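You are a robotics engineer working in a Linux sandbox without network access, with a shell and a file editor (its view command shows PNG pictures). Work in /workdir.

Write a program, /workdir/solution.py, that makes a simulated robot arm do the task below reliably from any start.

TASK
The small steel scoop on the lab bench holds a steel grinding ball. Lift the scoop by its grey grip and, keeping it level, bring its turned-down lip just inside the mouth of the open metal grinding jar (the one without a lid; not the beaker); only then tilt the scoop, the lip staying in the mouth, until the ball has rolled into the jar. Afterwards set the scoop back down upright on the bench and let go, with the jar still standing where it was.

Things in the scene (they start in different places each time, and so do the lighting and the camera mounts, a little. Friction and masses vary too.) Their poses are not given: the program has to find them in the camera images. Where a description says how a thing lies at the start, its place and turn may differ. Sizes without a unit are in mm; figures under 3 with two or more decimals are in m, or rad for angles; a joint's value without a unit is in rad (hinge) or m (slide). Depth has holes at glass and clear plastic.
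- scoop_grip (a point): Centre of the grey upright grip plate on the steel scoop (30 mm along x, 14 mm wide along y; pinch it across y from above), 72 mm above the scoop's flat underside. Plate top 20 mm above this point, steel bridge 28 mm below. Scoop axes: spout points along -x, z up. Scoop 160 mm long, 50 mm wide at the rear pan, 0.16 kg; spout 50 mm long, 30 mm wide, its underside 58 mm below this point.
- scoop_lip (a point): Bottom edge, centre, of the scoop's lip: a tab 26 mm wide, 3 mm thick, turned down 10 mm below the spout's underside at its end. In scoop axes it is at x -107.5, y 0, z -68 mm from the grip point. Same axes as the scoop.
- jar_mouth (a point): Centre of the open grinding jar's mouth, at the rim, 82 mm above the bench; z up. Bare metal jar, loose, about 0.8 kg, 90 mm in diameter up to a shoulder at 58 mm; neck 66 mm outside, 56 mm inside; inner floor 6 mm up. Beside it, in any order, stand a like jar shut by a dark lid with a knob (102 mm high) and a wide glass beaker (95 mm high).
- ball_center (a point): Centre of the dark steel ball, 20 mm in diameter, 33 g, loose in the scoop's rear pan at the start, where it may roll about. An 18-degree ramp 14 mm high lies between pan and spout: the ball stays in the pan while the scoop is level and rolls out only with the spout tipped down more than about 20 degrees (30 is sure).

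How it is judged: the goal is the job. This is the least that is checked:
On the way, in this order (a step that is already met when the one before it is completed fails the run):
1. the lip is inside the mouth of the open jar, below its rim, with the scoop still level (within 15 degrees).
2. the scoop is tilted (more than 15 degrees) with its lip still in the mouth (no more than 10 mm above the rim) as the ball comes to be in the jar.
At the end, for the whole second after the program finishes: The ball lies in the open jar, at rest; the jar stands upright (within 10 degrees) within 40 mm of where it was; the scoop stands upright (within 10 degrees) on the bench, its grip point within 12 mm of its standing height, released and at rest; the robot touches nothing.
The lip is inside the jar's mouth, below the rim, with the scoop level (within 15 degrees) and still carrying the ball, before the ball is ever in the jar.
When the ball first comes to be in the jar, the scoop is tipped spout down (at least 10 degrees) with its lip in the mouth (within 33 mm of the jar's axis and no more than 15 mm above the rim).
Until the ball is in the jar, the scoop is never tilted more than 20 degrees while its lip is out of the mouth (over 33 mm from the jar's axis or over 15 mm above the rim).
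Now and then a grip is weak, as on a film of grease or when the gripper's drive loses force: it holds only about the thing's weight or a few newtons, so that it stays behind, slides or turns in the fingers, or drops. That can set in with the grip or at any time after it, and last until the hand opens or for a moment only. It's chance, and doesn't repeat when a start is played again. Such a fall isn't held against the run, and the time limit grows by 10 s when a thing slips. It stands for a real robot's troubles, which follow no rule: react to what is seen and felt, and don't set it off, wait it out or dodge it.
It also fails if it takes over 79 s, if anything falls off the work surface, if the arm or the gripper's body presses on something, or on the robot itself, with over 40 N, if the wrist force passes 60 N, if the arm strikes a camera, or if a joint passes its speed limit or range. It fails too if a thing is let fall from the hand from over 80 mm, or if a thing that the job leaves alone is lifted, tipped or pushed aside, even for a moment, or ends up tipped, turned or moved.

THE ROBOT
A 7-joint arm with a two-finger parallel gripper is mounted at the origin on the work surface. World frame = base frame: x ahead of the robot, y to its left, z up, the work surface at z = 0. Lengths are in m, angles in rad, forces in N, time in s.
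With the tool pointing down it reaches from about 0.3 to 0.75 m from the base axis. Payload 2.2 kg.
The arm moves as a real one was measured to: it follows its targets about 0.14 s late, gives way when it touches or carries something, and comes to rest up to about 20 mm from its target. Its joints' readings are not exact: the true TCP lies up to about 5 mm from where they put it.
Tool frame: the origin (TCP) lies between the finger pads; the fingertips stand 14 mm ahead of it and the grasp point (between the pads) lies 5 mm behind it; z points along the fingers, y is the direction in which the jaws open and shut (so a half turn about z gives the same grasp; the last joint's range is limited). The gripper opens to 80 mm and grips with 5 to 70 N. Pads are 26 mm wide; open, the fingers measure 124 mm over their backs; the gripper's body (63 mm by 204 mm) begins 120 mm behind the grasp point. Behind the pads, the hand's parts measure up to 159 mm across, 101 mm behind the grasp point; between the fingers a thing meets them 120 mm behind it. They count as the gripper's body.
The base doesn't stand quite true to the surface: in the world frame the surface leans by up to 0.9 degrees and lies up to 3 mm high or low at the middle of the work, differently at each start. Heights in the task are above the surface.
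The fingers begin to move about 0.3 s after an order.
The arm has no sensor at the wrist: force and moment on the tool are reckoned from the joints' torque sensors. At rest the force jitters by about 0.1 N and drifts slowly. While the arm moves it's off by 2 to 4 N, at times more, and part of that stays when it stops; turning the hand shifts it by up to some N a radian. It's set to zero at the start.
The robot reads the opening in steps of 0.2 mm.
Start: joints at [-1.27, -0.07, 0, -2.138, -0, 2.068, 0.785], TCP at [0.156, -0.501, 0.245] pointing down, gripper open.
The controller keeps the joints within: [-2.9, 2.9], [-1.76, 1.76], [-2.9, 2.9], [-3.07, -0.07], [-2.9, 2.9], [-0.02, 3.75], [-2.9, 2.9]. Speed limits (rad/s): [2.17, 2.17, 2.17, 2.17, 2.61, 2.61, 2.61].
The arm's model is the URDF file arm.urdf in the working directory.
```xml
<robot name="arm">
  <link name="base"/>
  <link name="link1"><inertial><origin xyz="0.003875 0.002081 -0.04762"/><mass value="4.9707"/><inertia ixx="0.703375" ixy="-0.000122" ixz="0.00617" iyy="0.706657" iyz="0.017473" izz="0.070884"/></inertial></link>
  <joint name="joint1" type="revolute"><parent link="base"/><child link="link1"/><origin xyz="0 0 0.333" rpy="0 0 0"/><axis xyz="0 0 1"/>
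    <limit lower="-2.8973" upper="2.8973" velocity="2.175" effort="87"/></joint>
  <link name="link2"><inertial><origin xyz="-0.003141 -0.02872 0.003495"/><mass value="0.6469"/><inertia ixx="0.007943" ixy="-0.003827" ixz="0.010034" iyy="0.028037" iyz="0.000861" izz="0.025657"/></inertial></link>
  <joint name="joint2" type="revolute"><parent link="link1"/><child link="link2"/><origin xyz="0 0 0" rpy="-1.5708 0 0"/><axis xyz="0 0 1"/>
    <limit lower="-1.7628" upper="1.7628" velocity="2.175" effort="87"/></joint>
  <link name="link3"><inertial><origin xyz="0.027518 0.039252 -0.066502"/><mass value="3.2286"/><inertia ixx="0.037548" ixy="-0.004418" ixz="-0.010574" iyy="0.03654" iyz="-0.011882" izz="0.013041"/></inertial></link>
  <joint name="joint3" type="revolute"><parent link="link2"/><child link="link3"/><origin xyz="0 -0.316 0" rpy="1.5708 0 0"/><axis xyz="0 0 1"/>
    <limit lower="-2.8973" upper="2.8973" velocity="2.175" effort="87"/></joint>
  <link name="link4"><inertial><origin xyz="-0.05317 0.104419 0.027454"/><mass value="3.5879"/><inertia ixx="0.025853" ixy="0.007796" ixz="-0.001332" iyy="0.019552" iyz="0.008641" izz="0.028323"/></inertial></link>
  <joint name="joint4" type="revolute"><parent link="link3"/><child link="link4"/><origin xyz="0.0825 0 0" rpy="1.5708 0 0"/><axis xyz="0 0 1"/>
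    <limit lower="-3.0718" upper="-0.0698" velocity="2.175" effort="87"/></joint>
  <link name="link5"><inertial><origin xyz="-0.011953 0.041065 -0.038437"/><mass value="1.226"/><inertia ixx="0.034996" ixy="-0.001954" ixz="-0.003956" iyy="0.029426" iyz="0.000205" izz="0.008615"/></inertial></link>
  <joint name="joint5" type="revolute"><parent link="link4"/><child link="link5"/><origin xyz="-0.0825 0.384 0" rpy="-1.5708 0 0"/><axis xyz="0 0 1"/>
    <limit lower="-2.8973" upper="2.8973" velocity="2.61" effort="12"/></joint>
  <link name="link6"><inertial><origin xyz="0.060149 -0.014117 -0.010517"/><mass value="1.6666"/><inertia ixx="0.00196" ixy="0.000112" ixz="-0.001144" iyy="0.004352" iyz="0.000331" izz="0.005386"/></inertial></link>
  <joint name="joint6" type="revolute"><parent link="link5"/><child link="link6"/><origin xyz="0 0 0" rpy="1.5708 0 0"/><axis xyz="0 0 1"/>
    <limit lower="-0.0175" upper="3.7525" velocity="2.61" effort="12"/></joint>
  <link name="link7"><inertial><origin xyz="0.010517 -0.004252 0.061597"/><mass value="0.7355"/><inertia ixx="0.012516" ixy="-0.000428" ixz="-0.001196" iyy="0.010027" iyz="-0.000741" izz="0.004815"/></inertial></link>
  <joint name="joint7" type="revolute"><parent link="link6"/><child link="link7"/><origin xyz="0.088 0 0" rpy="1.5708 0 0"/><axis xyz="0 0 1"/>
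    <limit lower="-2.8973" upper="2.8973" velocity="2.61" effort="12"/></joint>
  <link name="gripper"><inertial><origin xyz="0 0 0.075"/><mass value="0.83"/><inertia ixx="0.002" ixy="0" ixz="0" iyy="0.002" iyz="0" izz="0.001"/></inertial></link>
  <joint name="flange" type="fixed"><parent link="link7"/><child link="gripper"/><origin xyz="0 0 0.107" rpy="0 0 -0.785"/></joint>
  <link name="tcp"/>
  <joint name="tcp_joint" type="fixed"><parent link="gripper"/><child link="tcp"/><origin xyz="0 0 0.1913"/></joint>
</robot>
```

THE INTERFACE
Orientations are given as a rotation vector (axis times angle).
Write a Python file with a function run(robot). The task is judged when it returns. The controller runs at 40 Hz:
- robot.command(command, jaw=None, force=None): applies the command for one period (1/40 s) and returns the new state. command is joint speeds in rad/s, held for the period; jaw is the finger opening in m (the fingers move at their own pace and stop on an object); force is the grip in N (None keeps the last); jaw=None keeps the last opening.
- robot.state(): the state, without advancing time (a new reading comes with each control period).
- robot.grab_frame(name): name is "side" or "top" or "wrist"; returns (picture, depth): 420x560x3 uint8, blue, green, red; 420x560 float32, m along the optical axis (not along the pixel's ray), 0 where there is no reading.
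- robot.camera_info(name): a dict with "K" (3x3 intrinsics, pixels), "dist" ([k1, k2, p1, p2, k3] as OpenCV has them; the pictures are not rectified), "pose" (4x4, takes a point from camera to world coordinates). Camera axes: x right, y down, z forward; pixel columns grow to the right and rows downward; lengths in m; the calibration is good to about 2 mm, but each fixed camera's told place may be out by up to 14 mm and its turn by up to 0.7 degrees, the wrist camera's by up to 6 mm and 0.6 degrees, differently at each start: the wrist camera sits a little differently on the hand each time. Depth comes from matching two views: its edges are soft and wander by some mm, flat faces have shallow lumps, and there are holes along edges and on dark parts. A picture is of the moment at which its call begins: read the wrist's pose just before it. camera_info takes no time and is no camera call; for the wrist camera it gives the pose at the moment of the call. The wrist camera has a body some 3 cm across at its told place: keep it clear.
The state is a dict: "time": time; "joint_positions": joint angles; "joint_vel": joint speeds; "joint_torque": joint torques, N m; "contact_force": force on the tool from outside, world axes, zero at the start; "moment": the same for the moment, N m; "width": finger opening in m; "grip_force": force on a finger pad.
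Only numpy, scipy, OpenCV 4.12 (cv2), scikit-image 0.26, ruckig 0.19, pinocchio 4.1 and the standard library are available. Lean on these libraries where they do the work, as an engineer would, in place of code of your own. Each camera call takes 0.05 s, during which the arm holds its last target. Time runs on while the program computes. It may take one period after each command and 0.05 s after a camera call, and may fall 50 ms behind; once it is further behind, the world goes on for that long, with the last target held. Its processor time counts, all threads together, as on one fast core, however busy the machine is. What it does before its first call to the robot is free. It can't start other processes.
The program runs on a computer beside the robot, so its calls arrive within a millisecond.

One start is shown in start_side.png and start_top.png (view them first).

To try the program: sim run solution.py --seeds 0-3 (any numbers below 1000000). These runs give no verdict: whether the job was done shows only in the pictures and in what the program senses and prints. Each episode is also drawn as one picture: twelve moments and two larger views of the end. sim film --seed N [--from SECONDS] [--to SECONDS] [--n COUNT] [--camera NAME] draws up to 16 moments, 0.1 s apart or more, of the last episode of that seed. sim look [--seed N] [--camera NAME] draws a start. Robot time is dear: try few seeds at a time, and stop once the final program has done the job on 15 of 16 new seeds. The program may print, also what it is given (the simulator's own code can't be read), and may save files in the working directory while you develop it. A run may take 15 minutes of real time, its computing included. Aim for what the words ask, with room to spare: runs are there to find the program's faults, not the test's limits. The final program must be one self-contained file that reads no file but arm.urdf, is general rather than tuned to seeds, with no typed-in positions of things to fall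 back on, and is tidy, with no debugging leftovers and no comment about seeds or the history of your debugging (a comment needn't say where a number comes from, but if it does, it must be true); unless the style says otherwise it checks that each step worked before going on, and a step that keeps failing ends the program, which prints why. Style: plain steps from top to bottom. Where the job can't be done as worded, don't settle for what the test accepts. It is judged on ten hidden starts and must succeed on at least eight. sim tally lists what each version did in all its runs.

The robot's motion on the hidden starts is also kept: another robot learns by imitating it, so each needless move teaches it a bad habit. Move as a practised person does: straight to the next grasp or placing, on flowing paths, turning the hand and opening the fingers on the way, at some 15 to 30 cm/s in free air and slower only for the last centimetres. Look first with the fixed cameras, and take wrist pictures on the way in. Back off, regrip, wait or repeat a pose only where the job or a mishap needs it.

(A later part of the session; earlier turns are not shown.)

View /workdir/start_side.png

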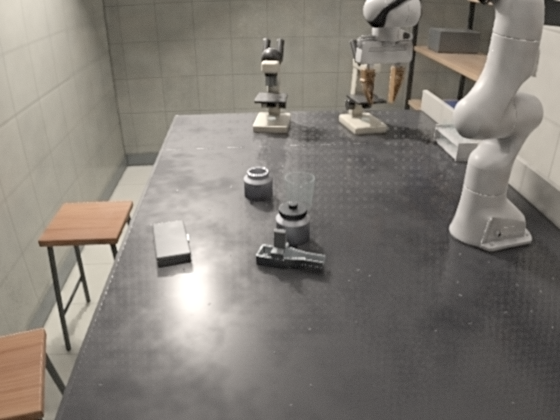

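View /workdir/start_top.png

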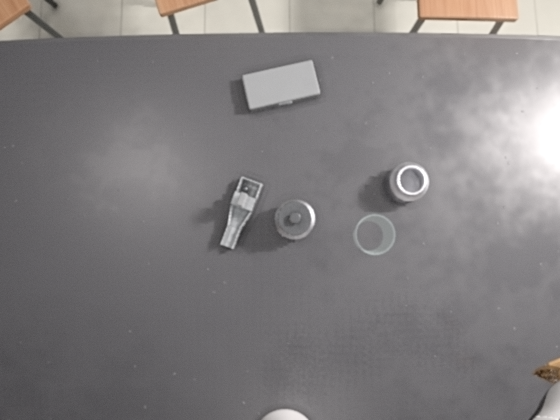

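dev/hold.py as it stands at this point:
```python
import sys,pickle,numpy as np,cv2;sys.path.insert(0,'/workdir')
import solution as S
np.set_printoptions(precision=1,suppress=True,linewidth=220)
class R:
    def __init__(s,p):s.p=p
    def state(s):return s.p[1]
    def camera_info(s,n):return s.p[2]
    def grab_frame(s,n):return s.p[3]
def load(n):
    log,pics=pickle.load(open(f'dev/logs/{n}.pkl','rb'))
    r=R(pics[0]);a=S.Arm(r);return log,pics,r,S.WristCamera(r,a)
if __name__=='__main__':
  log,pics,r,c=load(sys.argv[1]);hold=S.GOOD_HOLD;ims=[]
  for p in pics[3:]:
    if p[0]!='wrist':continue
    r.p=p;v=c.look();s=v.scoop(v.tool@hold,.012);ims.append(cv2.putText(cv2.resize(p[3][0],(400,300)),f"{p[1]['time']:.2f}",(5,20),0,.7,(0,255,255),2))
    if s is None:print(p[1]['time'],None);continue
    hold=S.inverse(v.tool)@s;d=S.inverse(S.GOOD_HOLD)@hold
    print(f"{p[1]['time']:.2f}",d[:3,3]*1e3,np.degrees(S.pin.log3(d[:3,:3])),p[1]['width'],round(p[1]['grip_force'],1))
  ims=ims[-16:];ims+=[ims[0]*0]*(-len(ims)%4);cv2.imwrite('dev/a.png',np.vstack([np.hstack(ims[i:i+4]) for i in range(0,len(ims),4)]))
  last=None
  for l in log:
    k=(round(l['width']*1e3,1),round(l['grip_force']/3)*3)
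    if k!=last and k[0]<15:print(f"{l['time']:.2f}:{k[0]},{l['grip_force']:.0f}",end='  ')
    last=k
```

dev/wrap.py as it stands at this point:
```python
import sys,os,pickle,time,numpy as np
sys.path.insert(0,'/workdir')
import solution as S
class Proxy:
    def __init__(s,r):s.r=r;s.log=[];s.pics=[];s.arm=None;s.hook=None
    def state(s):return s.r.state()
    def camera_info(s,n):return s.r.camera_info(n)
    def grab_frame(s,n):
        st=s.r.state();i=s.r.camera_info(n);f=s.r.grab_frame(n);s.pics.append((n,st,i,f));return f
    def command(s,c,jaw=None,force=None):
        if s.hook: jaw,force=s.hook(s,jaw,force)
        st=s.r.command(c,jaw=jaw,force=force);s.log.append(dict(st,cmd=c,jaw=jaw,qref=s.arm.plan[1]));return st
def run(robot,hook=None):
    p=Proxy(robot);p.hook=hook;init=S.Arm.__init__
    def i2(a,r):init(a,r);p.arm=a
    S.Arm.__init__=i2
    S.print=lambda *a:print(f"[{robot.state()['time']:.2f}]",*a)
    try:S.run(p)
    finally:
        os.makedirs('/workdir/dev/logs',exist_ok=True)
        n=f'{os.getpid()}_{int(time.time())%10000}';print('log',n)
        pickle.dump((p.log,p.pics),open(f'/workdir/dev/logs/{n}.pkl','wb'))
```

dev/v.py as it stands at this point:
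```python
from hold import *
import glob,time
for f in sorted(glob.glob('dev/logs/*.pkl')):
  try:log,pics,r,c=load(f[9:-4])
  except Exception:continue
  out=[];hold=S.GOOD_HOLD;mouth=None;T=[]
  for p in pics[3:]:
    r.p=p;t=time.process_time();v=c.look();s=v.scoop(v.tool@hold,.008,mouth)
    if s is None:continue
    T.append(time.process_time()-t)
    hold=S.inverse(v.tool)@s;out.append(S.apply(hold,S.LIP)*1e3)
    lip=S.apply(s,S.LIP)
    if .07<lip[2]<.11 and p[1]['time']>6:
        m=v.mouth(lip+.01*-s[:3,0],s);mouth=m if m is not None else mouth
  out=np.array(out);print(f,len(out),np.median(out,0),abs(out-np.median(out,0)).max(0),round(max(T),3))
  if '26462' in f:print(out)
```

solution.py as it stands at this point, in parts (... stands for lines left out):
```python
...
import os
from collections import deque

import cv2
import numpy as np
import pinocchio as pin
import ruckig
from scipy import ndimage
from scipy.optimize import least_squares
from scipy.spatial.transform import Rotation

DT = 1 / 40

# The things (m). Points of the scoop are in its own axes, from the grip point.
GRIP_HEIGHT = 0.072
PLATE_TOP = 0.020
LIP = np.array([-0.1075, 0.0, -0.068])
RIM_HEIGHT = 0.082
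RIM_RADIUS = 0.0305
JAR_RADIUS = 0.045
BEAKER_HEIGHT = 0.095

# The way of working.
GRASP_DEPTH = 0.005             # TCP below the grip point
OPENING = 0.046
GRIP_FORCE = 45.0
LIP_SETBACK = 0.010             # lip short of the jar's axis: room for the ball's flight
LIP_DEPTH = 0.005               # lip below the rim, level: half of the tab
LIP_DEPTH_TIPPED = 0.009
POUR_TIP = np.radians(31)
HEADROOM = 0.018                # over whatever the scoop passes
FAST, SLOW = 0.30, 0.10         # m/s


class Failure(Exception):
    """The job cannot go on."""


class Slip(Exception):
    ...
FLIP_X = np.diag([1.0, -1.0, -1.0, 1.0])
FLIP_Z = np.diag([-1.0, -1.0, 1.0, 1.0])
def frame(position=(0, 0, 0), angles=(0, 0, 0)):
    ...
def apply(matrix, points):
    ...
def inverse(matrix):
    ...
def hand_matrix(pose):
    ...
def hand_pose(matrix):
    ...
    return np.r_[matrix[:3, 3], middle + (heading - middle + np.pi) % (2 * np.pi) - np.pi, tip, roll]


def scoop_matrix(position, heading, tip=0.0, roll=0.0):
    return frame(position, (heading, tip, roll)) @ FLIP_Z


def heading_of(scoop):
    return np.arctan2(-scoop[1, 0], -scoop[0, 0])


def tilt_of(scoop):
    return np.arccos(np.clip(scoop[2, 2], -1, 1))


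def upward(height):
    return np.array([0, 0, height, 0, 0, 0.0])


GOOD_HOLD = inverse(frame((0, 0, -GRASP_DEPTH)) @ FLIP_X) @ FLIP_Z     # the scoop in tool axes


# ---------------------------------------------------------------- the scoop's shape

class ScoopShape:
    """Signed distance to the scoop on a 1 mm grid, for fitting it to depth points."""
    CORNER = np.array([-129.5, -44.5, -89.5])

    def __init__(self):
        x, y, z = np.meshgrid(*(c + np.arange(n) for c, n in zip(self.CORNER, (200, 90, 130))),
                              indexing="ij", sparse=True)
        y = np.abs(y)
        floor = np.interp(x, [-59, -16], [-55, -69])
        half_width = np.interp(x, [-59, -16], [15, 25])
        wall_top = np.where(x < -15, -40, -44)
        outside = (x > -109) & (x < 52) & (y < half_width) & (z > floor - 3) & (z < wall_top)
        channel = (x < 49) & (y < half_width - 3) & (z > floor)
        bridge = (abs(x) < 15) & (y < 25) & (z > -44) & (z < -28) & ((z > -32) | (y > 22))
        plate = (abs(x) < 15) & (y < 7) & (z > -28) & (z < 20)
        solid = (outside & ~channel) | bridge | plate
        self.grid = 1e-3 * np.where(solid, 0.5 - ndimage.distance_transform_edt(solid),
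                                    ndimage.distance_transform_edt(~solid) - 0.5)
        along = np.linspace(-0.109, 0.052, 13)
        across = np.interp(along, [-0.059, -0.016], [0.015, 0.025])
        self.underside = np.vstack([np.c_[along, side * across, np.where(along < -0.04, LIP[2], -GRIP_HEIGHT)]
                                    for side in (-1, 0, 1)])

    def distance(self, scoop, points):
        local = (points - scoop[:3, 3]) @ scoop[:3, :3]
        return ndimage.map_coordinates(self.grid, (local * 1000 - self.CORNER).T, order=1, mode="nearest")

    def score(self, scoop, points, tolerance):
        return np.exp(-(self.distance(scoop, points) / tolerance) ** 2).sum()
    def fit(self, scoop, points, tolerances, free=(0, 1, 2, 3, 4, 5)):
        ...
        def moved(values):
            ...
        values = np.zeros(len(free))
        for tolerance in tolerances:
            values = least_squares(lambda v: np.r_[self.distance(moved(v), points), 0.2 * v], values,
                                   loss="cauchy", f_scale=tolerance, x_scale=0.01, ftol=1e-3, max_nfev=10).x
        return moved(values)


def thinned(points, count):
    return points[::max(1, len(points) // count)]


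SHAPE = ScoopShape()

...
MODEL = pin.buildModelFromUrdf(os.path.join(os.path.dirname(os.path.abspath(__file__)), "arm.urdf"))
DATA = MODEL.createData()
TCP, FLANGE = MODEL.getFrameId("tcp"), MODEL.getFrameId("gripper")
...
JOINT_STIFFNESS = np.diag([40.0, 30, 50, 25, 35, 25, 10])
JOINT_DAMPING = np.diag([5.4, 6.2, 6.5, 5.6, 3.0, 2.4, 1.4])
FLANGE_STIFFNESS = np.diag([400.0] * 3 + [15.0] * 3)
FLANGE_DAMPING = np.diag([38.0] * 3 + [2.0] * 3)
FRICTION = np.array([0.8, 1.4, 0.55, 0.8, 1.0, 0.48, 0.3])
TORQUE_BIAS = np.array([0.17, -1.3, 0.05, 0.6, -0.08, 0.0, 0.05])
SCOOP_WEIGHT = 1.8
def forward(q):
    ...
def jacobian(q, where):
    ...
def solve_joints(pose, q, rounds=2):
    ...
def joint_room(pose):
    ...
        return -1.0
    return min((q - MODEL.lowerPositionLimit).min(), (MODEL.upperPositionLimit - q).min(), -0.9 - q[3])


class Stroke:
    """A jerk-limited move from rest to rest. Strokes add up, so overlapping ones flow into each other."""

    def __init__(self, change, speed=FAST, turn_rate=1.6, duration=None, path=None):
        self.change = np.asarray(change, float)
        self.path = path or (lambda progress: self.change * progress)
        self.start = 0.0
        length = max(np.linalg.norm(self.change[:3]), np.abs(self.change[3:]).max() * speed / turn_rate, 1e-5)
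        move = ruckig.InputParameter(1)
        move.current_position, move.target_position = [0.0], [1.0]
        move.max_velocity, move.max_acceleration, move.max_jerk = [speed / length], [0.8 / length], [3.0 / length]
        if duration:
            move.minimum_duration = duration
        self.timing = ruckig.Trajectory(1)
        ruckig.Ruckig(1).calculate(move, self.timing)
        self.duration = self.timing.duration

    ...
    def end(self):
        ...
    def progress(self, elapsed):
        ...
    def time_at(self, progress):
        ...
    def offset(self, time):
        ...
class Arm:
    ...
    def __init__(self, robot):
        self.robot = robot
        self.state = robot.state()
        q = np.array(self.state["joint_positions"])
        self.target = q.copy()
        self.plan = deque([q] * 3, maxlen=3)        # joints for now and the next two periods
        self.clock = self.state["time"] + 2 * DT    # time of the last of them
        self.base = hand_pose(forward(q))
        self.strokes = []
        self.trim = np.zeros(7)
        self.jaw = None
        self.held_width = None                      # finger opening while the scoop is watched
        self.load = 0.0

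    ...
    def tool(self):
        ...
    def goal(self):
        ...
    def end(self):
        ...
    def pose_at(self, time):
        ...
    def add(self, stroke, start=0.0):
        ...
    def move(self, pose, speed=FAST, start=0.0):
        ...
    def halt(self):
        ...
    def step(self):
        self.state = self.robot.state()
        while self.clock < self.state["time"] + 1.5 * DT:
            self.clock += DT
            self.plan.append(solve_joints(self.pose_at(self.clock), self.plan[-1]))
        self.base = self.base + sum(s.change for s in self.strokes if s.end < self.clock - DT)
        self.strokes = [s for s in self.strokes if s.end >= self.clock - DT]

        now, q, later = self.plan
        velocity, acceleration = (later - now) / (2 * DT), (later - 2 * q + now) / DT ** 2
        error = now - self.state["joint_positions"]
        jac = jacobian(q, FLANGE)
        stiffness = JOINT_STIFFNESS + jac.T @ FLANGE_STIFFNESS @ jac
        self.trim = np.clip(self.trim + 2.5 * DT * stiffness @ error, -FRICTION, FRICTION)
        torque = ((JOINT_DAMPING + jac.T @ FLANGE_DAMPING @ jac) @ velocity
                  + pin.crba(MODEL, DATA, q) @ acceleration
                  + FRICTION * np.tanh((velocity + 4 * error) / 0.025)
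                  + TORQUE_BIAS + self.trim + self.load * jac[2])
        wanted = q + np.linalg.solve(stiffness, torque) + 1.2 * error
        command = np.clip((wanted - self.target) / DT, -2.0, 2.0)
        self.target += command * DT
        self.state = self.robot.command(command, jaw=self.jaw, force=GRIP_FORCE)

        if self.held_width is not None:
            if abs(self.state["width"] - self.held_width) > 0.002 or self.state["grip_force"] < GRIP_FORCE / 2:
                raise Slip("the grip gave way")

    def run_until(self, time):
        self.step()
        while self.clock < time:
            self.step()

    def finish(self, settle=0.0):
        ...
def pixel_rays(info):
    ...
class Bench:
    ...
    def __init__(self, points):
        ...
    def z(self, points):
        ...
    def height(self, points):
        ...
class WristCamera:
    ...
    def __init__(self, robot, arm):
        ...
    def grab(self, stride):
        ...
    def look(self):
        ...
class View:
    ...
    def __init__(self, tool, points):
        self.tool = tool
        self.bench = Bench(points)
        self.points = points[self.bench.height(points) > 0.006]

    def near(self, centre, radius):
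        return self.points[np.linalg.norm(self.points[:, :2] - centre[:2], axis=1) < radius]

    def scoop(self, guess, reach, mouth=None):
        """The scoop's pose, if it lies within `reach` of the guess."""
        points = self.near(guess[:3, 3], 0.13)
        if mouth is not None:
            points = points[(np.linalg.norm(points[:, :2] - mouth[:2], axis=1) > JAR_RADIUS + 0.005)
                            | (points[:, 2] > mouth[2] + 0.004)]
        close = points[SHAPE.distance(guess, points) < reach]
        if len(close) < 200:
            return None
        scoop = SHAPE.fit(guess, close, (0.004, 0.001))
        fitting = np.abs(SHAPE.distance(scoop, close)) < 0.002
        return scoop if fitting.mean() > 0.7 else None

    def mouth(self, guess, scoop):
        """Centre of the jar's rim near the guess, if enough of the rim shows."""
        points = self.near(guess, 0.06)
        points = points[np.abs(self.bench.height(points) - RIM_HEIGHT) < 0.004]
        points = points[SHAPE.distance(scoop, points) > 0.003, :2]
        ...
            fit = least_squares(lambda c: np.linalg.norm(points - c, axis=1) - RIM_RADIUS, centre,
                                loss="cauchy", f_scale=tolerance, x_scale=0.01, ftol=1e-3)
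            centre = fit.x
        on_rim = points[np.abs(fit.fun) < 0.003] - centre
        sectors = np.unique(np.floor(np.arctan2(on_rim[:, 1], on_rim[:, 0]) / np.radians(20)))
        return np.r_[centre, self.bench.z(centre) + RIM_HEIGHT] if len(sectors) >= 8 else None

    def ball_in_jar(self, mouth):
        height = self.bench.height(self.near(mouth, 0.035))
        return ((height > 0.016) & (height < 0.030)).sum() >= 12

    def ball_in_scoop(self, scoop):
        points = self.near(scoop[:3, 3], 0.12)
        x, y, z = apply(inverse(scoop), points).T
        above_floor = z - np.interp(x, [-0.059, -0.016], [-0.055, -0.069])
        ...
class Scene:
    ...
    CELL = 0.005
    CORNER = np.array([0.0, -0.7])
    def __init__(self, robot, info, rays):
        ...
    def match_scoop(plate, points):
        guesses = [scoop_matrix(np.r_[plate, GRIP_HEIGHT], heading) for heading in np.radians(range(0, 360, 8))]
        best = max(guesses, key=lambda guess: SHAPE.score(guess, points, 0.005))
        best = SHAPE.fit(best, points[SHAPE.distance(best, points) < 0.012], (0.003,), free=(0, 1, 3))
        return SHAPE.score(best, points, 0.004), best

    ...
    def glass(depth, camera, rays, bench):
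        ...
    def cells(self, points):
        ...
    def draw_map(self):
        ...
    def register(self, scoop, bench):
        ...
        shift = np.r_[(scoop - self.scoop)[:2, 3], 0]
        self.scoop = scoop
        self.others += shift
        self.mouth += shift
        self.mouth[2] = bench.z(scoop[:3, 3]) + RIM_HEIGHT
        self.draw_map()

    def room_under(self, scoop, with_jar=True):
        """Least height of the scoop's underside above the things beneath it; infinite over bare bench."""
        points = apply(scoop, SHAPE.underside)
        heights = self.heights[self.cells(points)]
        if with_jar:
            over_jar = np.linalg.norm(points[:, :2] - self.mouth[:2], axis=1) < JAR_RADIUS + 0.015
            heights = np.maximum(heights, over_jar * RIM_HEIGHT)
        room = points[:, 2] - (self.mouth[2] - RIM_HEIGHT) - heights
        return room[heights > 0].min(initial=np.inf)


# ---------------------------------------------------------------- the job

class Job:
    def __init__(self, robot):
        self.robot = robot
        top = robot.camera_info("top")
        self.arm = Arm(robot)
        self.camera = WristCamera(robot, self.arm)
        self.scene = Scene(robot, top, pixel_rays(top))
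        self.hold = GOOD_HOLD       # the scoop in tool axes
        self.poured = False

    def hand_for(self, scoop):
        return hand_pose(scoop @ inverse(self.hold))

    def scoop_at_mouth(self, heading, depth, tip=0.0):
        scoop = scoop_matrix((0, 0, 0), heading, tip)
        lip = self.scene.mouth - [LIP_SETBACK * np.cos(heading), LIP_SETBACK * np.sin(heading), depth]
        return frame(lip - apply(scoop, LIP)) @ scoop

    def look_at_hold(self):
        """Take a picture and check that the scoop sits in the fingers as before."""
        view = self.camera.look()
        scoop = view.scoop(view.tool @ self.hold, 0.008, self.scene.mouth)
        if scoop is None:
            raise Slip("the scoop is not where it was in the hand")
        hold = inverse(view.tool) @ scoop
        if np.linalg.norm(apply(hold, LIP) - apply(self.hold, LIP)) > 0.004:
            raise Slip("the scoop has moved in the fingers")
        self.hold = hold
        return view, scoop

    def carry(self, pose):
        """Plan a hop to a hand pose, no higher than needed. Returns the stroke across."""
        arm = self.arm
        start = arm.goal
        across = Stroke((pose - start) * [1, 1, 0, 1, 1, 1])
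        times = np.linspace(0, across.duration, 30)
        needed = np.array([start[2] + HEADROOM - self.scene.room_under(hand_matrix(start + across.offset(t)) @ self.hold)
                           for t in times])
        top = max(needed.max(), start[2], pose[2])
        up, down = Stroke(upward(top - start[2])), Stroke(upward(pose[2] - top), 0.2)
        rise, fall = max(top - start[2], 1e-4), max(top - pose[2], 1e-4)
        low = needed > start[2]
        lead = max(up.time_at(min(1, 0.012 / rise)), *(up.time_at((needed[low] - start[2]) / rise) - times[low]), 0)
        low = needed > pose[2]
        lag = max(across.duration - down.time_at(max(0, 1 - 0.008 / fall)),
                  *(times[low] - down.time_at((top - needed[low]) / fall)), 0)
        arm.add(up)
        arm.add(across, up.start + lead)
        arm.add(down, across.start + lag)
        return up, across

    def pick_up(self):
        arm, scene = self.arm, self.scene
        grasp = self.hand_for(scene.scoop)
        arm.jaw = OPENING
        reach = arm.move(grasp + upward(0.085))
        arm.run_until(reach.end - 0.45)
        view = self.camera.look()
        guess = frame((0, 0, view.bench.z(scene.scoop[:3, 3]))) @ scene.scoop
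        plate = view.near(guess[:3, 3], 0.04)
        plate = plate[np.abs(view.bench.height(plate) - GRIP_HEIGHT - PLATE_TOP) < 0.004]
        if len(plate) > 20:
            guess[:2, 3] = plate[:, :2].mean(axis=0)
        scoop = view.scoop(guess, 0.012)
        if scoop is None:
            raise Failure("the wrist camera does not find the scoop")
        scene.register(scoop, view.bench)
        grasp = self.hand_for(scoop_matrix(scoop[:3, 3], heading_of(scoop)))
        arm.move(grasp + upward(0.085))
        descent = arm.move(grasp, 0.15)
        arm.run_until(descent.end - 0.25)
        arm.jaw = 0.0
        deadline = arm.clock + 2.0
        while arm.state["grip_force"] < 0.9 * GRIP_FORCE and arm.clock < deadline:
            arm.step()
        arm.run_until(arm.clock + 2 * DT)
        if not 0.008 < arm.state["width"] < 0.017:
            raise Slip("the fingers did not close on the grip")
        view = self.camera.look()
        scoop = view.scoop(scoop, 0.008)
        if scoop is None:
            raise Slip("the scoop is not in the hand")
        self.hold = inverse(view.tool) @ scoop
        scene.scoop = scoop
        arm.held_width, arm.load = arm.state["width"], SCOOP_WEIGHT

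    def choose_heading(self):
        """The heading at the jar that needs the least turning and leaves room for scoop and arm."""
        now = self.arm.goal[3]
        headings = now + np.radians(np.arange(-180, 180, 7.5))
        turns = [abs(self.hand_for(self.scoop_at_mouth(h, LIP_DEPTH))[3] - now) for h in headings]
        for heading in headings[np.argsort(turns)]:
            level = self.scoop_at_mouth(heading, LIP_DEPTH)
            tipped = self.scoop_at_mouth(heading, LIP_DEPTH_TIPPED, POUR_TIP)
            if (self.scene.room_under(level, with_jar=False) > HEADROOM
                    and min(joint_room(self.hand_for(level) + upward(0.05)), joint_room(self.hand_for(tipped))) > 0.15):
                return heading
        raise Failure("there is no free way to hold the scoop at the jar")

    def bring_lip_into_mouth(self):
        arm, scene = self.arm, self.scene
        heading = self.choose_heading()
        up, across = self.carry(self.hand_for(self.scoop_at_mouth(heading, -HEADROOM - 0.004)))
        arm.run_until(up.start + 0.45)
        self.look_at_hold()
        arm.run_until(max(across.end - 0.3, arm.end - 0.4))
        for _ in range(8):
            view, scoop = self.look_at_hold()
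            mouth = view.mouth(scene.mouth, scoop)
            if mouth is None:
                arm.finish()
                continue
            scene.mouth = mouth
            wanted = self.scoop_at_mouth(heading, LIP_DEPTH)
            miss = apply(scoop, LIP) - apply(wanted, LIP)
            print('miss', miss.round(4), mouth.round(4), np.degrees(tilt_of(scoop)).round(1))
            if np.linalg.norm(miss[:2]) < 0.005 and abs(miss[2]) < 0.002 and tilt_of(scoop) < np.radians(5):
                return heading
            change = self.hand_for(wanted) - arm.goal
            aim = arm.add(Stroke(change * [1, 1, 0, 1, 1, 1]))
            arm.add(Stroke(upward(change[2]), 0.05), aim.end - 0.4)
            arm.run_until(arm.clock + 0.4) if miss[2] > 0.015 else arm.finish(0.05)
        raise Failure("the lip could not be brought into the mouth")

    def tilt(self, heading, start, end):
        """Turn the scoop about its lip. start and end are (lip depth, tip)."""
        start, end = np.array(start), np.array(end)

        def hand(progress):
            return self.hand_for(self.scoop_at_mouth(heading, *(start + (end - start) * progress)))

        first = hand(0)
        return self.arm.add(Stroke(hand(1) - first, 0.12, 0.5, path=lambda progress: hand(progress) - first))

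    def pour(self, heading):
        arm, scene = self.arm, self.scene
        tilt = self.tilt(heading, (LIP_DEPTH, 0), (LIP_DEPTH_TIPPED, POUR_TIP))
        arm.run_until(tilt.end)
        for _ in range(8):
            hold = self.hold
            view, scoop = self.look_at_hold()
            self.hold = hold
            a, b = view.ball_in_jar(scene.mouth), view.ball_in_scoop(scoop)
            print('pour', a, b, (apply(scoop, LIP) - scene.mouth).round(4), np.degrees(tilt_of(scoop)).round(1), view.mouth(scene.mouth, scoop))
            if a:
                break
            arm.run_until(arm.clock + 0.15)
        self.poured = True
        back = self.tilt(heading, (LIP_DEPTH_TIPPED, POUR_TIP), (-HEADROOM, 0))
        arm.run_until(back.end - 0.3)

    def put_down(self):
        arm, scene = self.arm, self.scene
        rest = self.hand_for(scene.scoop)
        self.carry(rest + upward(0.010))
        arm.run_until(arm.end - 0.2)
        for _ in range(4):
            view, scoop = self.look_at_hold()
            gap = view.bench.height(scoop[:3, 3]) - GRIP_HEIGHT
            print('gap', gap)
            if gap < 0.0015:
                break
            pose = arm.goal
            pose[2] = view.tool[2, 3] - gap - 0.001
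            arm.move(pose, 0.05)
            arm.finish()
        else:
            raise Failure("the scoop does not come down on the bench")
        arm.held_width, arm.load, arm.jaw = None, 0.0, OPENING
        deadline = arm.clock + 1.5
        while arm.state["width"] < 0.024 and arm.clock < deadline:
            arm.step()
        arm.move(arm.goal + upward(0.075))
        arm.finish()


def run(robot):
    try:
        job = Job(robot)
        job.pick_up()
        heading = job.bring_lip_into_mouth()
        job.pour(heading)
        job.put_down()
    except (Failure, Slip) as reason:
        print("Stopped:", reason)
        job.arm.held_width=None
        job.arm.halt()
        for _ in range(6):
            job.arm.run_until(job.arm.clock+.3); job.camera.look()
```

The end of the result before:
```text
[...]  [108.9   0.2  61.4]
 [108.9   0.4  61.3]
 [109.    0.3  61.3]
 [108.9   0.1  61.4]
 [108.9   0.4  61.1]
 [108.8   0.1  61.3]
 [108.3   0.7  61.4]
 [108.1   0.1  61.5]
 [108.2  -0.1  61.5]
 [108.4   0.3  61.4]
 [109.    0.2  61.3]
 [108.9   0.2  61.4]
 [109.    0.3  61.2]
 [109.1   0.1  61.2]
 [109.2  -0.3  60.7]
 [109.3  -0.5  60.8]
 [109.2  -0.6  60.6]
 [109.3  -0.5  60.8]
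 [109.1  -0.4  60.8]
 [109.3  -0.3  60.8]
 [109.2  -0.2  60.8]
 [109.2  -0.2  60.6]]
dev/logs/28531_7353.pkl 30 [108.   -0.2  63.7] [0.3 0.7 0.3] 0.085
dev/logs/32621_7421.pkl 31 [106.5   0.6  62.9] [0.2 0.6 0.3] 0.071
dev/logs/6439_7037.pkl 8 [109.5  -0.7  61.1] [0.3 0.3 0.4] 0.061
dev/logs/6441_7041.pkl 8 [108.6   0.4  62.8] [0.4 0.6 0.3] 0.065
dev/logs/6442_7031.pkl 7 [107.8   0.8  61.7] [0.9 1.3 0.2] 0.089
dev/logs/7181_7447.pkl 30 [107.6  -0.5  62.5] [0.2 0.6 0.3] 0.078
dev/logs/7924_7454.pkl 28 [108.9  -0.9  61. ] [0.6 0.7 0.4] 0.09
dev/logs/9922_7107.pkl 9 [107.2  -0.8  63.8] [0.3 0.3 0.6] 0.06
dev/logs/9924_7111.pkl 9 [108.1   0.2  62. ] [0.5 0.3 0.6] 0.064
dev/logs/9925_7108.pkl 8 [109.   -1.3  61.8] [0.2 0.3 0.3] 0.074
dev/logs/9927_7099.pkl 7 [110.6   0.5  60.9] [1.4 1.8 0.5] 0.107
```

```bash
cd /workdir; cat > dev/v.py <<'E'
from hold import *
import cProfile,pstats
log,pics,r,c=load('26462_7295')
r.p=[p for p in pics if abs(p[1]['time']-7.825)<.01][0];v=c.look();s=v.scoop(v.tool@S.GOOD_HOLD,.008);hold=S.inverse(v.tool)@s;m=v.mouth(S.apply(s,S.LIP)-.01*s[:3,0],s)
r.p=[p for p in pics if abs(p[1]['time']-9.325)<.01][0]
rng=np.random.default_rng(0)
def f():
  for i in range(20):
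    v=c.look();s=v.scoop(v.tool@hold@S.frame(rng.normal(size=3)*.0005,rng.normal(size=3)*.005),.008,m+rng.normal(size=3)*.001);print(None if s is None else S.apply(S.inverse(v.tool)@s,S.LIP)*1e3,end='')
cProfile.run('f()','/tmp/p');pstats.Stats('/tmp/p').sort_stats('cumtime').print_stats(18)
E
OMP_NUM_THREADS=1 python3 dev/v.py | cut -c1-400; grep -n "miss\|pour" dev/out.txt | head -0
```

```text
[109.3   0.2  60.8][109.3   0.1  60.8][109.3   0.1  60.8][109.2   0.   60.8][109.3  -0.1  60.7][109.3   0.4  60.6][109.3  -0.3  60.9][109.3  -0.6  60.8][109.3   0.   60.8][109.3  -0.6  60.7][109.3   0.3  60.9][109.3   0.4  60.7][109.3  -0.5  60.8][109.2   0.1  60.8][109.3   0.1  60.9][109.3   2.3  60.9][107.3   1.   64.5][107.1   0.9  64.5][109.3  -0.1  60.6][109.3  -0.6  60.8]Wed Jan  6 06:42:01 

         203862 function calls (203568 primitive calls) in 1.963 seconds

   Ordered by: cumulative time
   List reduced from 261 to 18 due to restriction <18>

   ncalls  tottime  percall  cumtime  percall filename:lineno(function)
        1    0.000    0.000    1.963    1.963 {built-in method builtins.exec}
        1    0.000    0.000    1.963    1.963 <string>:1(<module>)
        1    0.004    0.004    1.963    1.963 /workdir/dev/v.py:7(f)
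       20    0.010    0.001    1.584    0.079 /workdir/solution.py:401(scoop)
       20    0.001    0.000    1.500    0.075 /workdir/solution.py:135(fit)
     1638    0.026    0.000    0.924    0.001 /workdir/solution.py:146(<lambda>)
```

```bash
cd /workdir; cat > dev/edit.py <<'E'
s=open('solution.py').read()
def rep(a,b):
    global s
    assert s.count(a)==1,a
    s=s.replace(a,b)
def between(a,b,new):
    global s
    i=s.index(a);j=s.index(b,i) if b else len(s);s=s[:i]+new+s[j:]
rep('from scipy.spatial.transform import Rotation\n','')
rep('OPENING = 0.046','OPENING = 0.040')
rep('LIP_SETBACK = 0.010 ','LIP_SETBACK = 0.011 ')
rep('FAST, SLOW = 0.30, 0.10         # m/s','FAST, SLOW = 0.30, 0.05         # m/s\nATTEMPTS = 6')
rep('''    """Signed distance to the scoop on a 1 mm grid, for fitting it to depth points."""''',
'''    """Signed distance to the scoop on a 1 mm grid, for fitting it to depth points.

    It is solid below its floor, so that points seen from above cannot settle on the underside.
    """''')
rep('(z > floor - 3) & (z < wall_top)','(z > -76) & (z < wall_top)')
rep('''        along = np.linspace''','''        self.slope = np.stack(np.gradient(self.grid.astype(np.float32), 1e-3), axis=-1)
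        along = np.linspace''')
between('    def distance(self, scoop','def thinned','''    def sample(self, scoop, points):
        """The points in the scoop's axes, their distances from it, and the distance's gradient."""
        local = (points - scoop[:3, 3]) @ scoop[:3, :3]
        place = np.clip(local * 1000 - self.CORNER, 0, np.array(self.grid.shape) - 1)
        cell = np.rint(place).astype(int)
        slope = self.slope[tuple(cell.T)]
        return local, self.grid[tuple(cell.T)] + 1e-3 * (slope * (place - cell)).sum(axis=1), slope

    def distance(self, scoop, points):
        return self.sample(scoop, points)[1]

    def score(self, scoop, points, tolerance):
        return np.exp(-(self.distance(scoop, points) / tolerance) ** 2).sum()

    def fit(self, scoop, points, tolerances, free=slice(None)):
        """Refine a pose by robust Gauss-Newton steps; `free` picks from x, y, z, roll, pitch, yaw."""
        points = thinned(points, 800)
        for tolerance in tolerances:
            local, distance, slope = self.sample(scoop, points)
            design = np.c_[slope, np.cross(local, slope)][:, free]
            weighted = design.T / (1 + (distance / tolerance) ** 2)
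            step = np.zeros(6)
            step[free] = np.linalg.solve(weighted @ design + 1e-3 * np.eye(design.shape[1]), weighted @ distance)
            scoop = scoop @ pin.exp6(step).homogeneous
        return scoop


''')
rep('(0.003,), free=(0, 1, 3))','[0.003] * 12, free=[0, 1, 5])')
rep('''    def scoop(self, guess, reach, mouth=None):
        """The scoop's pose, if it lies within `reach` of the guess."""
        points = self.near(guess[:3, 3], 0.13)
        if mouth is not None:
            points = points[(np.linalg.norm(points[:, :2] - mouth[:2], axis=1) > JAR_RADIUS + 0.005)
                            | (points[:, 2] > mouth[2] + 0.004)]
        close = points[SHAPE.distance(guess, points) < reach]
        if len(close) < 200:
            return None
        scoop = SHAPE.fit(guess, close, (0.004, 0.001))
        fitting = np.abs(SHAPE.distance(scoop, close)) < 0.002
        return scoop if fitting.mean() > 0.7 else None
''','''    def best_scoop(self, guesses, points, tries):
        """Fit the most promising guesses to the points; the best pose, or None if none fits well."""
        if len(points) < 200:
            return None
        few = thinned(points, 300)
        guesses = sorted(guesses, key=lambda guess: -SHAPE.score(guess, few, 0.008))[:tries]
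        fits = [SHAPE.fit(guess, points[SHAPE.distance(guess, points) < 0.02], np.geomspace(0.006, 0.001, 20))
                for guess in guesses]
        scoop = max(fits, key=lambda fit: SHAPE.score(fit, points, 0.0015))
        distance = np.abs(SHAPE.distance(scoop, points))
        return scoop if (distance < 0.002).sum() > max(200, 0.7 * (distance < 0.01).sum()) else None

    def without_jar(self, centre, radius, mouth):
        points = self.near(centre, radius)
        return points[(np.linalg.norm(points[:, :2] - mouth[:2], axis=1) > JAR_RADIUS + 0.005)
                      | (points[:, 2] > mouth[2] + 0.004)]

    def scoop_at(self, guess, mouth):
        """The scoop's pose, if it lies within about a centimetre of the guess."""
        return self.best_scoop([guess], self.without_jar(guess[:3, 3], 0.13, mouth), 1)

    def scoop_in_fingers(self, guess, mouth):
        """The scoop's pose after it has slid or turned between the pads."""
        guesses = [guess @ frame((0, 0, -slide), (0, turn, 0))
                   for slide in (0, 0.008, 0.016, 0.024) for turn in np.radians(range(-32, 33, 4))]
        return self.best_scoop(guesses, self.without_jar(guess[:3, 3], 0.14, mouth), 3)

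    def scoop_anywhere(self, scene):
        """The pose of a fallen scoop: upright, leaning or on its side."""
        points = self.near(self.tool[:3, 3], 0.25)
        points = points[~scene.explains(points, self.bench.height(points))]
        if len(points) < 200:
            return None
        middle = np.median(points, axis=0)
        middle = points[np.linalg.norm(points - middle, axis=1) < 0.1].mean(axis=0)
        leans = [(tip, 0) for tip in range(-45, 46, 15)] + [(0, roll) for roll in (-90, -45, 45, 90)]
        guesses = [scoop_matrix(middle, *np.radians([heading, *lean])) @ frame((along, 0, 0.044))
                   for heading in range(0, 360, 15) for lean in leans for along in (0.015, 0.035, 0.055)]
        return self.best_scoop(guesses, points, 16)
''')
rep('self.near(mouth, 0.035))','self.near(mouth, 0.032))')
rep('''    def room_under(''','''    def explains(self, points, heights):
        """Which points belong to the jars or the other things that stay put."""
        from_jar = np.linalg.norm(points[:, :2] - self.mouth[:2], axis=1)
        return (heights < self.heights[self.cells(points)] + 0.004) | (from_jar < JAR_RADIUS + 0.008)

    def room_under(''')
between('class Job:',None,'''class Job:
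    def __init__(self, robot):
        top = robot.camera_info("top")
        self.arm = Arm(robot)
        self.camera = WristCamera(robot, self.arm)
        self.scene = Scene(robot, top, pixel_rays(top))
        self.scoop = self.scene.scoop   # where it last stood
        self.home = None                # where it stood at first
        self.hold = None                # the scoop in tool axes, while it is held
        self.slips = 0                  # since the fingers last closed
        self.poured = False
        self.ball_seen_in_jar = False
        self.scoop_stands = True

    # Poses and moves with the scoop in hand.

    def hand_for(self, scoop):
        return hand_pose(scoop @ inverse(self.hold))

    def planned_scoop(self):
        return hand_matrix(self.arm.goal) @ self.hold

    def lip_place(self, heading, depth):
        return self.scene.mouth - [LIP_SETBACK * np.cos(heading), LIP_SETBACK * np.sin(heading), depth]

    def take_hold(self, view, scoop):
        """Note how the scoop sits in the hand. The pads leave it free to turn about y only."""
        seen = inverse(view.tool) @ scoop
        turned = GOOD_HOLD @ frame(angles=(0, pin.log3((inverse(GOOD_HOLD) @ seen)[:3, :3])[1], 0))
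        self.hold = frame(apply(seen, LIP) - apply(turned, LIP)) @ turned

    def look_at_hold(self):
        """Take a picture and check that the scoop sits in the fingers as before."""
        view = self.camera.look()
        expected = view.tool @ self.hold
        scoop = view.scoop_at(expected, self.scene.mouth)
        if scoop is None or np.linalg.norm(apply(scoop, LIP) - apply(expected, LIP)) > 0.004:
            raise Slip("the scoop has moved in the fingers")
        return view, scoop

    def carry(self, pose):
        """Plan a hop to a hand pose, no higher than needed. Returns the stroke across."""
        arm = self.arm
        start = arm.goal
        across = Stroke((pose - start) * [1, 1, 0, 1, 1, 1], turn_rate=1.0)
        times = np.linspace(0, across.duration, 30)
        room = [self.scene.room_under(hand_matrix(start + across.offset(t)) @ self.hold) for t in times]
        needed = start[2] + HEADROOM - np.array(room)
        top = max(needed.max(), start[2], pose[2])
        up, down = Stroke(upward(top - start[2])), Stroke(upward(pose[2] - top), 0.2)
        rise, fall = max(top - start[2], 1e-4), max(top - pose[2], 1e-4)
        early, late = needed > start[2], needed > pose[2]
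        lead = max([up.time_at(0.012 / rise), *(up.time_at((needed[early] - start[2]) / rise) - times[early])])
        lag = max([0, across.duration - down.time_at(1 - 0.008 / fall),
                   *(times[late] - down.time_at((top - needed[late]) / fall))])
        arm.add(up)
        arm.add(across, up.start + lead)
        arm.add(down, across.start + lag)
        return across

    def turn_about_lip(self, lip, tip, rate):
        """Plan a change of tip during which the lip moves straight to the given place."""
        scoop = self.planned_scoop()
        heading = heading_of(scoop)
        start, end = np.r_[apply(scoop, LIP), np.arcsin(scoop[2, 0])], np.r_[lip, tip]

        def hand(progress):
            now = start + (end - start) * progress
            return self.hand_for(scoop_by_lip(now[:3], heading, now[3]))

        first = hand(0)
        return self.arm.add(Stroke(hand(1) - first, 0.15, rate, path=lambda progress: hand(progress) - first))

    def choose_heading(self):
        """The heading at the jar that needs the least turning and leaves room for scoop and arm."""
        now = self.arm.goal[3]
        options = [(self.hand_for(scoop_by_lip(self.lip_place(heading, LIP_DEPTH), heading)), heading)
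                   for heading in now + np.radians(np.arange(-180, 180, 7.5))]
        for level, heading in sorted(options, key=lambda option: abs(option[0][3] - now)):
            tipped = self.hand_for(scoop_by_lip(self.lip_place(heading, LIP_DEPTH_TIPPED), heading, POUR_TIP))
            if (self.scene.room_under(hand_matrix(level) @ self.hold, with_jar=False) > HEADROOM
                    and min(joint_room(level + upward(0.05)), joint_room(tipped)) > 0.15):
                return heading
        raise Failure("there is no free way to hold the scoop at the jar")

    def free_place(self):
        """The nearest place on bare bench for the scoop in hand."""
        scoop = self.planned_scoop()
        shifts = np.mgrid[-12:13, -12:13].reshape(2, -1).T * 0.02
        for shift in sorted(shifts, key=np.linalg.norm):
            spot = scoop[:2, 3] + shift
            place = scoop_matrix(np.r_[spot, self.home[2, 3]], heading_of(scoop))
            if (0.35 < np.linalg.norm(spot) < 0.72 and self.scene.room_under(place) == np.inf
                    and joint_room(self.hand_for(place)) > 0.05):
                return place
        raise Failure("there is no free place for the scoop")

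    # The steps.

    def pick_up(self):
        """Come in over the grip, aim by a wrist picture taken on the way, go down and close."""
        arm = self.arm
        arm.jaw = OPENING
        if self.home is None:
            reach = arm.move(grasp_pose(self.scoop, 0.085))
            arm.run_until(reach.end - 0.45)
            self.sight_scoop()
        if joint_room(grasp_pose(self.scoop, 0)) < -0.2:
            raise Failure("the scoop's grip is out of the arm's reach")
        height = apply(inverse(self.scoop), arm.goal[:3])[2] + GRASP_DEPTH
        aim = arm.move(grasp_pose(self.scoop, min(height, 0.085)))
        descent = Stroke(grasp_pose(self.scoop, 0) - arm.goal, 0.15)
        arm.add(descent, aim.end - descent.time_at(0.4))
        arm.run_until(arm.end - 0.3)

        arm.jaw = 0.0
        arm.run_while(lambda state: state["grip_force"] < 0.9 * GRIP_FORCE, 1.2)
        arm.finish()
        self.hold, self.slips, self.scoop_stands = inverse(arm.tool) @ self.scoop, 0, False
        view = self.camera.look()
        scoop = view.scoop_at(self.scoop, self.scene.mouth)
        if scoop is None or not arm.grips():
            raise Slip("the fingers have no firm hold on the grip")
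        self.take_hold(view, scoop)
        arm.carrying = True

    def sight_scoop(self):
        """Find the standing scoop with the wrist camera and line the top camera's map up with it."""
        view = self.camera.look()
        guess = frame((0, 0, view.bench.z(self.scoop[:3, 3]))) @ self.scoop
        plate = view.near(guess[:3, 3], 0.04)
        plate = plate[np.abs(view.bench.height(plate) - GRIP_HEIGHT - PLATE_TOP) < 0.004]
        if len(plate) > 20:
            guess[:2, 3] = plate[:, :2].mean(axis=0)
        scoop = view.scoop_at(guess, self.scene.mouth)
        if scoop is None:
            self.arm.finish()
            view = self.camera.look()
            scoop = view.scoop_anywhere(self.scene)
        if scoop is None or not stands(view, scoop):
            raise Failure("the wrist camera does not find the scoop standing on the bench")
        self.scoop = self.home = scoop_matrix(scoop[:3, 3], heading_of(scoop))
        self.scene.register(self.scoop, view.bench)

    def bring_lip_into_mouth(self):
        """Carry the level scoop to the jar and lower the lip, steering by pictures of lip and rim."""
        arm, scene = self.arm, self.scene
        heading = self.choose_heading()
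        across = self.carry(self.hand_for(scoop_by_lip(self.lip_place(heading, -HEADROOM - 0.004), heading)))
        arm.run_until(min(across.start, arm.clock + 0.35))
        self.look_at_hold()
        arm.run_until(max(across.end - 0.3, arm.end - 0.4))
        for _ in range(8):
            view, scoop = self.look_at_hold()
            self.take_hold(view, scoop)
            mouth = view.mouth(scene.mouth, scoop)
            if mouth is None:
                arm.finish()
                continue
            scene.mouth = mouth
            lip = self.lip_place(heading, LIP_DEPTH)
            miss = apply(scoop, LIP) - lip
            if np.linalg.norm(miss[:2]) < 0.004 and abs(miss[2]) < 0.002 and tilt_of(scoop) < np.radians(5):
                return
            change = self.hand_for(scoop_by_lip(lip, heading)) - arm.goal
            aim = arm.add(Stroke(change * [1, 1, 0, 1, 1, 1]))
            arm.add(Stroke(upward(change[2]), SLOW), aim.end - 0.4)
            arm.run_until(arm.clock + 0.4 if miss[2] > 0.025 else arm.end + 0.1)
        raise Failure("the lip could not be brought into the jar's mouth")

    def pour(self):
        """Tip the scoop about its lip until the ball has left it."""
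        arm = self.arm
        lip = self.lip_place(heading_of(self.planned_scoop()), LIP_DEPTH_TIPPED)
        for tip in (POUR_TIP, POUR_TIP + np.radians(8)):
            arm.run_until(self.turn_about_lip(lip, tip, 0.5).end)
            empty = 0
            for _ in range(6):
                view, scoop = self.look_at_hold()
                empty = 0 if view.ball_in_scoop(scoop) else empty + 1
                if self.look_for_ball(view, scoop) or empty == 3:
                    self.poured = True
                    return
                arm.run_until(arm.clock + 0.1)
        raise Failure("the ball does not roll out of the scoop")

    def look_for_ball(self, view, scoop):
        mouth = view.mouth(self.scene.mouth, scoop)
        if mouth is not None and view.ball_in_jar(mouth, scoop):
            self.poured = self.ball_seen_in_jar = True
        return self.ball_seen_in_jar

    def leave_mouth(self):
        """If the lip is at the jar, level the scoop while lifting it out."""
        scoop = self.planned_scoop()
        lip, mouth = apply(scoop, LIP), self.scene.mouth
        if np.linalg.norm(lip[:2] - mouth[:2]) < JAR_RADIUS and lip[2] < mouth[2] + HEADROOM:
            stroke = self.turn_about_lip(np.r_[lip[:2], mouth[2] + HEADROOM], 0.0, 0.7)
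            self.arm.run_until(stroke.end - 0.3)
            if not self.ball_seen_in_jar:
                self.look_for_ball(*self.look_at_hold())

    def set_down(self, place):
        """Lower the scoop until the camera shows it on the bench, and let go."""
        arm = self.arm
        self.carry(self.hand_for(place) + upward(0.008))
        arm.run_until(arm.end - 0.3)
        for _ in range(4):
            view, scoop = self.look_at_hold()
            gap = view.bench.height(scoop[:3, 3]) - GRIP_HEIGHT
            if gap < 0.0015:
                break
            arm.add(Stroke(upward(view.tool[2, 3] - gap - 0.0005 - arm.goal[2]), SLOW))
            arm.finish()
        else:
            raise Failure("the scoop does not come down on the bench")
        self.scoop = scoop
        self.let_go()

    def let_go(self):
        arm = self.arm
        arm.carrying, arm.jaw, self.hold = False, OPENING, None
        arm.run_while(lambda state: state["width"] < 0.024, 1.5)
        if arm.state["width"] < 0.024:
            raise Failure("the fingers do not open")

    def withdraw(self):
        """Lift the open hand clear and check that the scoop was left standing."""
        arm = self.arm
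        arm.move(arm.goal + upward(0.07))
        arm.finish()
        view = self.camera.look()
        scoop = view.scoop_at(self.scoop, self.scene.mouth)
        if scoop is None or not stands(view, scoop):
            raise Slip("the scoop was not left standing")
        self.scoop_stands = True

    # After a slip.

    def recover(self):
        """Stop and look; then go on, or set the scoop down for a new grip, or find where it fell."""
        arm = self.arm
        arm.carrying = False
        arm.halt()
        self.slips += 1
        scoop = None
        if self.hold is not None:
            arm.run_until(arm.clock + 0.15)
            view = self.camera.look()
            if arm.state["width"] > 0.008:
                scoop = view.scoop_in_fingers(view.tool @ self.hold, self.scene.mouth)
        if scoop is None:
            return self.find_fallen_scoop()

        self.take_hold(view, scoop)
        self.look_for_ball(view, scoop)
        moved = inverse(GOOD_HOLD) @ self.hold
        if arm.grips() and self.slips == 1 and np.linalg.norm(moved[:3, 3]) < 0.007 and tilt_of(moved) < np.radians(6):
            arm.carrying = True
            return self.leave_mouth()
        if view.bench.height(apply(scoop, SHAPE.underside)).min() < 0.003 and tilt_of(scoop) < np.radians(8):
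            self.let_go()
        else:
            self.leave_mouth()
            self.set_down(self.free_place())
        arm.finish()
        view = self.camera.look()
        scoop = view.scoop_in_fingers(view.tool @ GOOD_HOLD, self.scene.mouth)
        if scoop is None or not stands(view, scoop):
            return self.find_fallen_scoop()
        self.scoop, self.scoop_stands = scoop, True

    def find_fallen_scoop(self):
        """Open the hand, raise it for a wide view and find the scoop."""
        arm = self.arm
        self.let_go()
        pose = arm.goal
        rise = arm.move(np.r_[pose[:2], max(pose[2], 0.2), pose[3:]])
        arm.move(np.r_[arm.goal[:4], 0, 0], start=rise.end - 0.4)
        for _ in range(3):
            arm.finish(0.2)
            view = self.camera.look()
            scoop = view.scoop_anywhere(self.scene)
            if scoop is not None:
                break
            arm.move(arm.goal * [0.93, 0.93, 1, 1, 1, 1] + upward(0.06))
        else:
            raise Failure("the fallen scoop cannot be found")
        if tilt_of(scoop) > np.radians(50):
            raise Failure("the scoop has fallen over, and its grip cannot be taken from above")
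        self.look_for_ball(view, scoop)
        self.scoop, self.scoop_stands = scoop, stands(view, scoop)


def do_job(robot):
    job = Job(robot)
    slipped = False
    for _ in range(ATTEMPTS):
        try:
            if slipped:
                job.recover()
            if job.hold is None and not (job.poured and job.scoop_stands):
                job.pick_up()
            if not job.poured:
                job.bring_lip_into_mouth()
                job.pour()
            if job.hold is not None:
                job.leave_mouth()
                job.set_down(job.home)
            job.withdraw()
            return job.ball_seen_in_jar
        except Slip as slip:
            print("Mishap:", slip)
            slipped = True
    raise Failure("the scoop keeps slipping")


def run(robot):
    try:
        ball_seen = do_job(robot)
    except Failure as reason:
        print("Stopped:", reason)
        return
    print("Done: the ball is in the jar." if ball_seen else "The scoop is empty, but the ball was not seen in the jar.")
''')
rep('''    def ball_in_jar(self, mouth):
        height = self.bench.height(self.near(mouth, 0.032))
''','''    def ball_in_jar(self, mouth, scoop):
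        points = self.near(mouth, 0.032)
        height = self.bench.height(points[SHAPE.distance(scoop, points) > 0.003])
''')
rep('''def heading_of(''','''def scoop_by_lip(lip, heading, tip=0.0):
    return scoop_matrix(lip, heading, tip) @ frame(-LIP)


def heading_of(''')
rep('''# the scoop in tool axes


# ---''','''# the scoop in tool axes


def grasp_pose(scoop, standoff):
    """Hand pose for gripping the scoop, drawn back along the grip plate by `standoff`."""
    return hand_pose(scoop @ frame((0, 0, standoff)) @ inverse(GOOD_HOLD))


def stands(view, scoop):
    return tilt_of(scoop) < np.radians(5) and abs(view.bench.height(scoop[:3, 3]) - GRIP_HEIGHT) < 0.005


# ---''')
rep('''        self.held_width = None                      # finger opening while the scoop is watched
        self.load = 0.0
''','''        self.carrying = False                       # the grip is watched while this is set
''')
rep('self.load * jac[2]','self.carrying * SCOOP_WEIGHT * jac[2]')
between('\n        if self.held_width is not None:','    def run_until','''        if self.carrying and not self.grips():
            raise Slip("the grip gave way")

    def grips(self):
        return 0.009 < self.state["width"] < 0.016 and self.state["grip_force"] > 0.6 * GRIP_FORCE

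    def run_while(self, condition, timeout):
        deadline = self.clock + timeout
        while condition(self.state) and self.clock < deadline:
            self.step()

''')
rep('duration=None, ','')
rep('''        if duration:
            move.minimum_duration = duration
''','')
open('solution.py','w').write(s)
E
python3 dev/edit.py
python3 - <<'E'
s=open('/workdir/dev/wrap.py').read()
s=s.replace("    try:S.run(p)","""    def trace(name):
        f=getattr(S.Job,name)
        def g(j,*a):
            r=f(j,*a)
            if name=='look_at_hold':
                v,sc=r;l=S.apply(sc,S.LIP);d=l-j.scene.mouth
                if np.linalg.norm(d)<.025:p.notes.append(f"{robot.state()['time']:.1f}:r{np.linalg.norm(d[:2])*1e3:.0f}z{d[2]*1e3:.1f}t{np.degrees(S.tilt_of(sc)):.0f}")
            else:p.notes.append(f"<{name} {robot.state()['time']:.1f}>")
            return r
        setattr(S.Job,name,g)
    p.notes=[]
    for n in 'look_at_hold pick_up bring_lip_into_mouth pour set_down let_go recover find_fallen_scoop withdraw'.split():trace(n)
    try:S.run(p)""").replace("print('log',n)","print(' '.join(p.notes));print('log',n)").replace("(p.log,p.pics)","(p.log,p.pics[:28])")
open('/workdir/dev/wrap.py','w').write(s)
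E
cat > dev/v.py <<'E'
from hold import *
import glob,time
rng=np.random.default_rng(0);far=np.array([9,9,9.])
for f in sorted(glob.glob('dev/logs/*.pkl'))[::2]:
  try:log,pics,r,c=load(f[9:-4])
  except Exception:continue
  out=[];T=[];bad=0;o2=[]
  for p in pics[3::2]:
    r.p=p;t=time.process_time();v=c.look();s=v.scoop_at(v.tool@S.GOOD_HOLD@S.frame(rng.normal(size=3)*.003,rng.normal(size=3)*.02),far)
    T.append(time.process_time()-t)
    if s is None:bad+=1;continue
    out.append(S.apply(S.inverse(v.tool)@s,S.LIP)*1e3)
    s=v.scoop_in_fingers(v.tool@S.GOOD_HOLD@S.frame((0,0,0),(0,rng.uniform(-.4,.4),0))@S.frame((0,0,rng.uniform(0,.02))),far)
    o2.append(np.abs(S.apply(S.inverse(v.tool)@s,S.LIP)*1e3-out[-1]).max() if s is not None else 99)
  out=np.array(out);print(f,len(out),bad,np.median(out,0),abs(out-np.median(out,0)).max(0),round(max(T),3),np.max(o2).round(1))
E
OMP_NUM_THREADS=1 python3 dev/v.py
```

```text
dev/logs/11406_7131.pkl 5 0 [106.2  -0.6  63.2] [0.1 1.6 0.2] 0.049 1.6
dev/logs/11800_7143.pkl 4 0 [109.7   1.   61. ] [0.2 1.7 0.1] 0.047 2.8
dev/logs/1261_7387.pkl 17 0 [107.6  -0.5  64.2] [0.3 2.5 0.2] 0.055 2.3
dev/logs/19262_7241.pkl 2 8 [110.4 -11.8  76.7] [ 2.4 11.2 13.4] 0.056 3.8
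dev/logs/19265_7237.pkl 15 0 [108.3  -0.3  62.8] [0.6 3.3 0.4] 0.052 3.7
dev/logs/25600_7303.pkl 19 0 [109.1   0.2  62.7] [0.2 2.7 0.1] 0.055 3.2
dev/logs/28531_7353.pkl 15 0 [108.   -0.   63.7] [0.3 3.3 0.3] 0.058 1.4
dev/logs/6439_7037.pkl 4 0 [109.5  -0.7  61.3] [0.1 0.5 0.3] 0.047 0.3
dev/logs/6442_7031.pkl 4 0 [106.1  -0.9  65.4] [0.9 0.1 3.6] 0.052 4.6
dev/logs/7924_7454.pkl 14 0 [109.3  -0.8  61. ] [0.4 3.1 0.4] 0.059 2.7
dev/logs/9924_7111.pkl 5 0 [108.2   0.5  62.1] [0.5 0.8 0.6] 0.049 1.6
dev/logs/9927_7099.pkl 4 0 [108.8  -0.9  64.4] [0.6 0.2 3. ] 0.044 0.5
```

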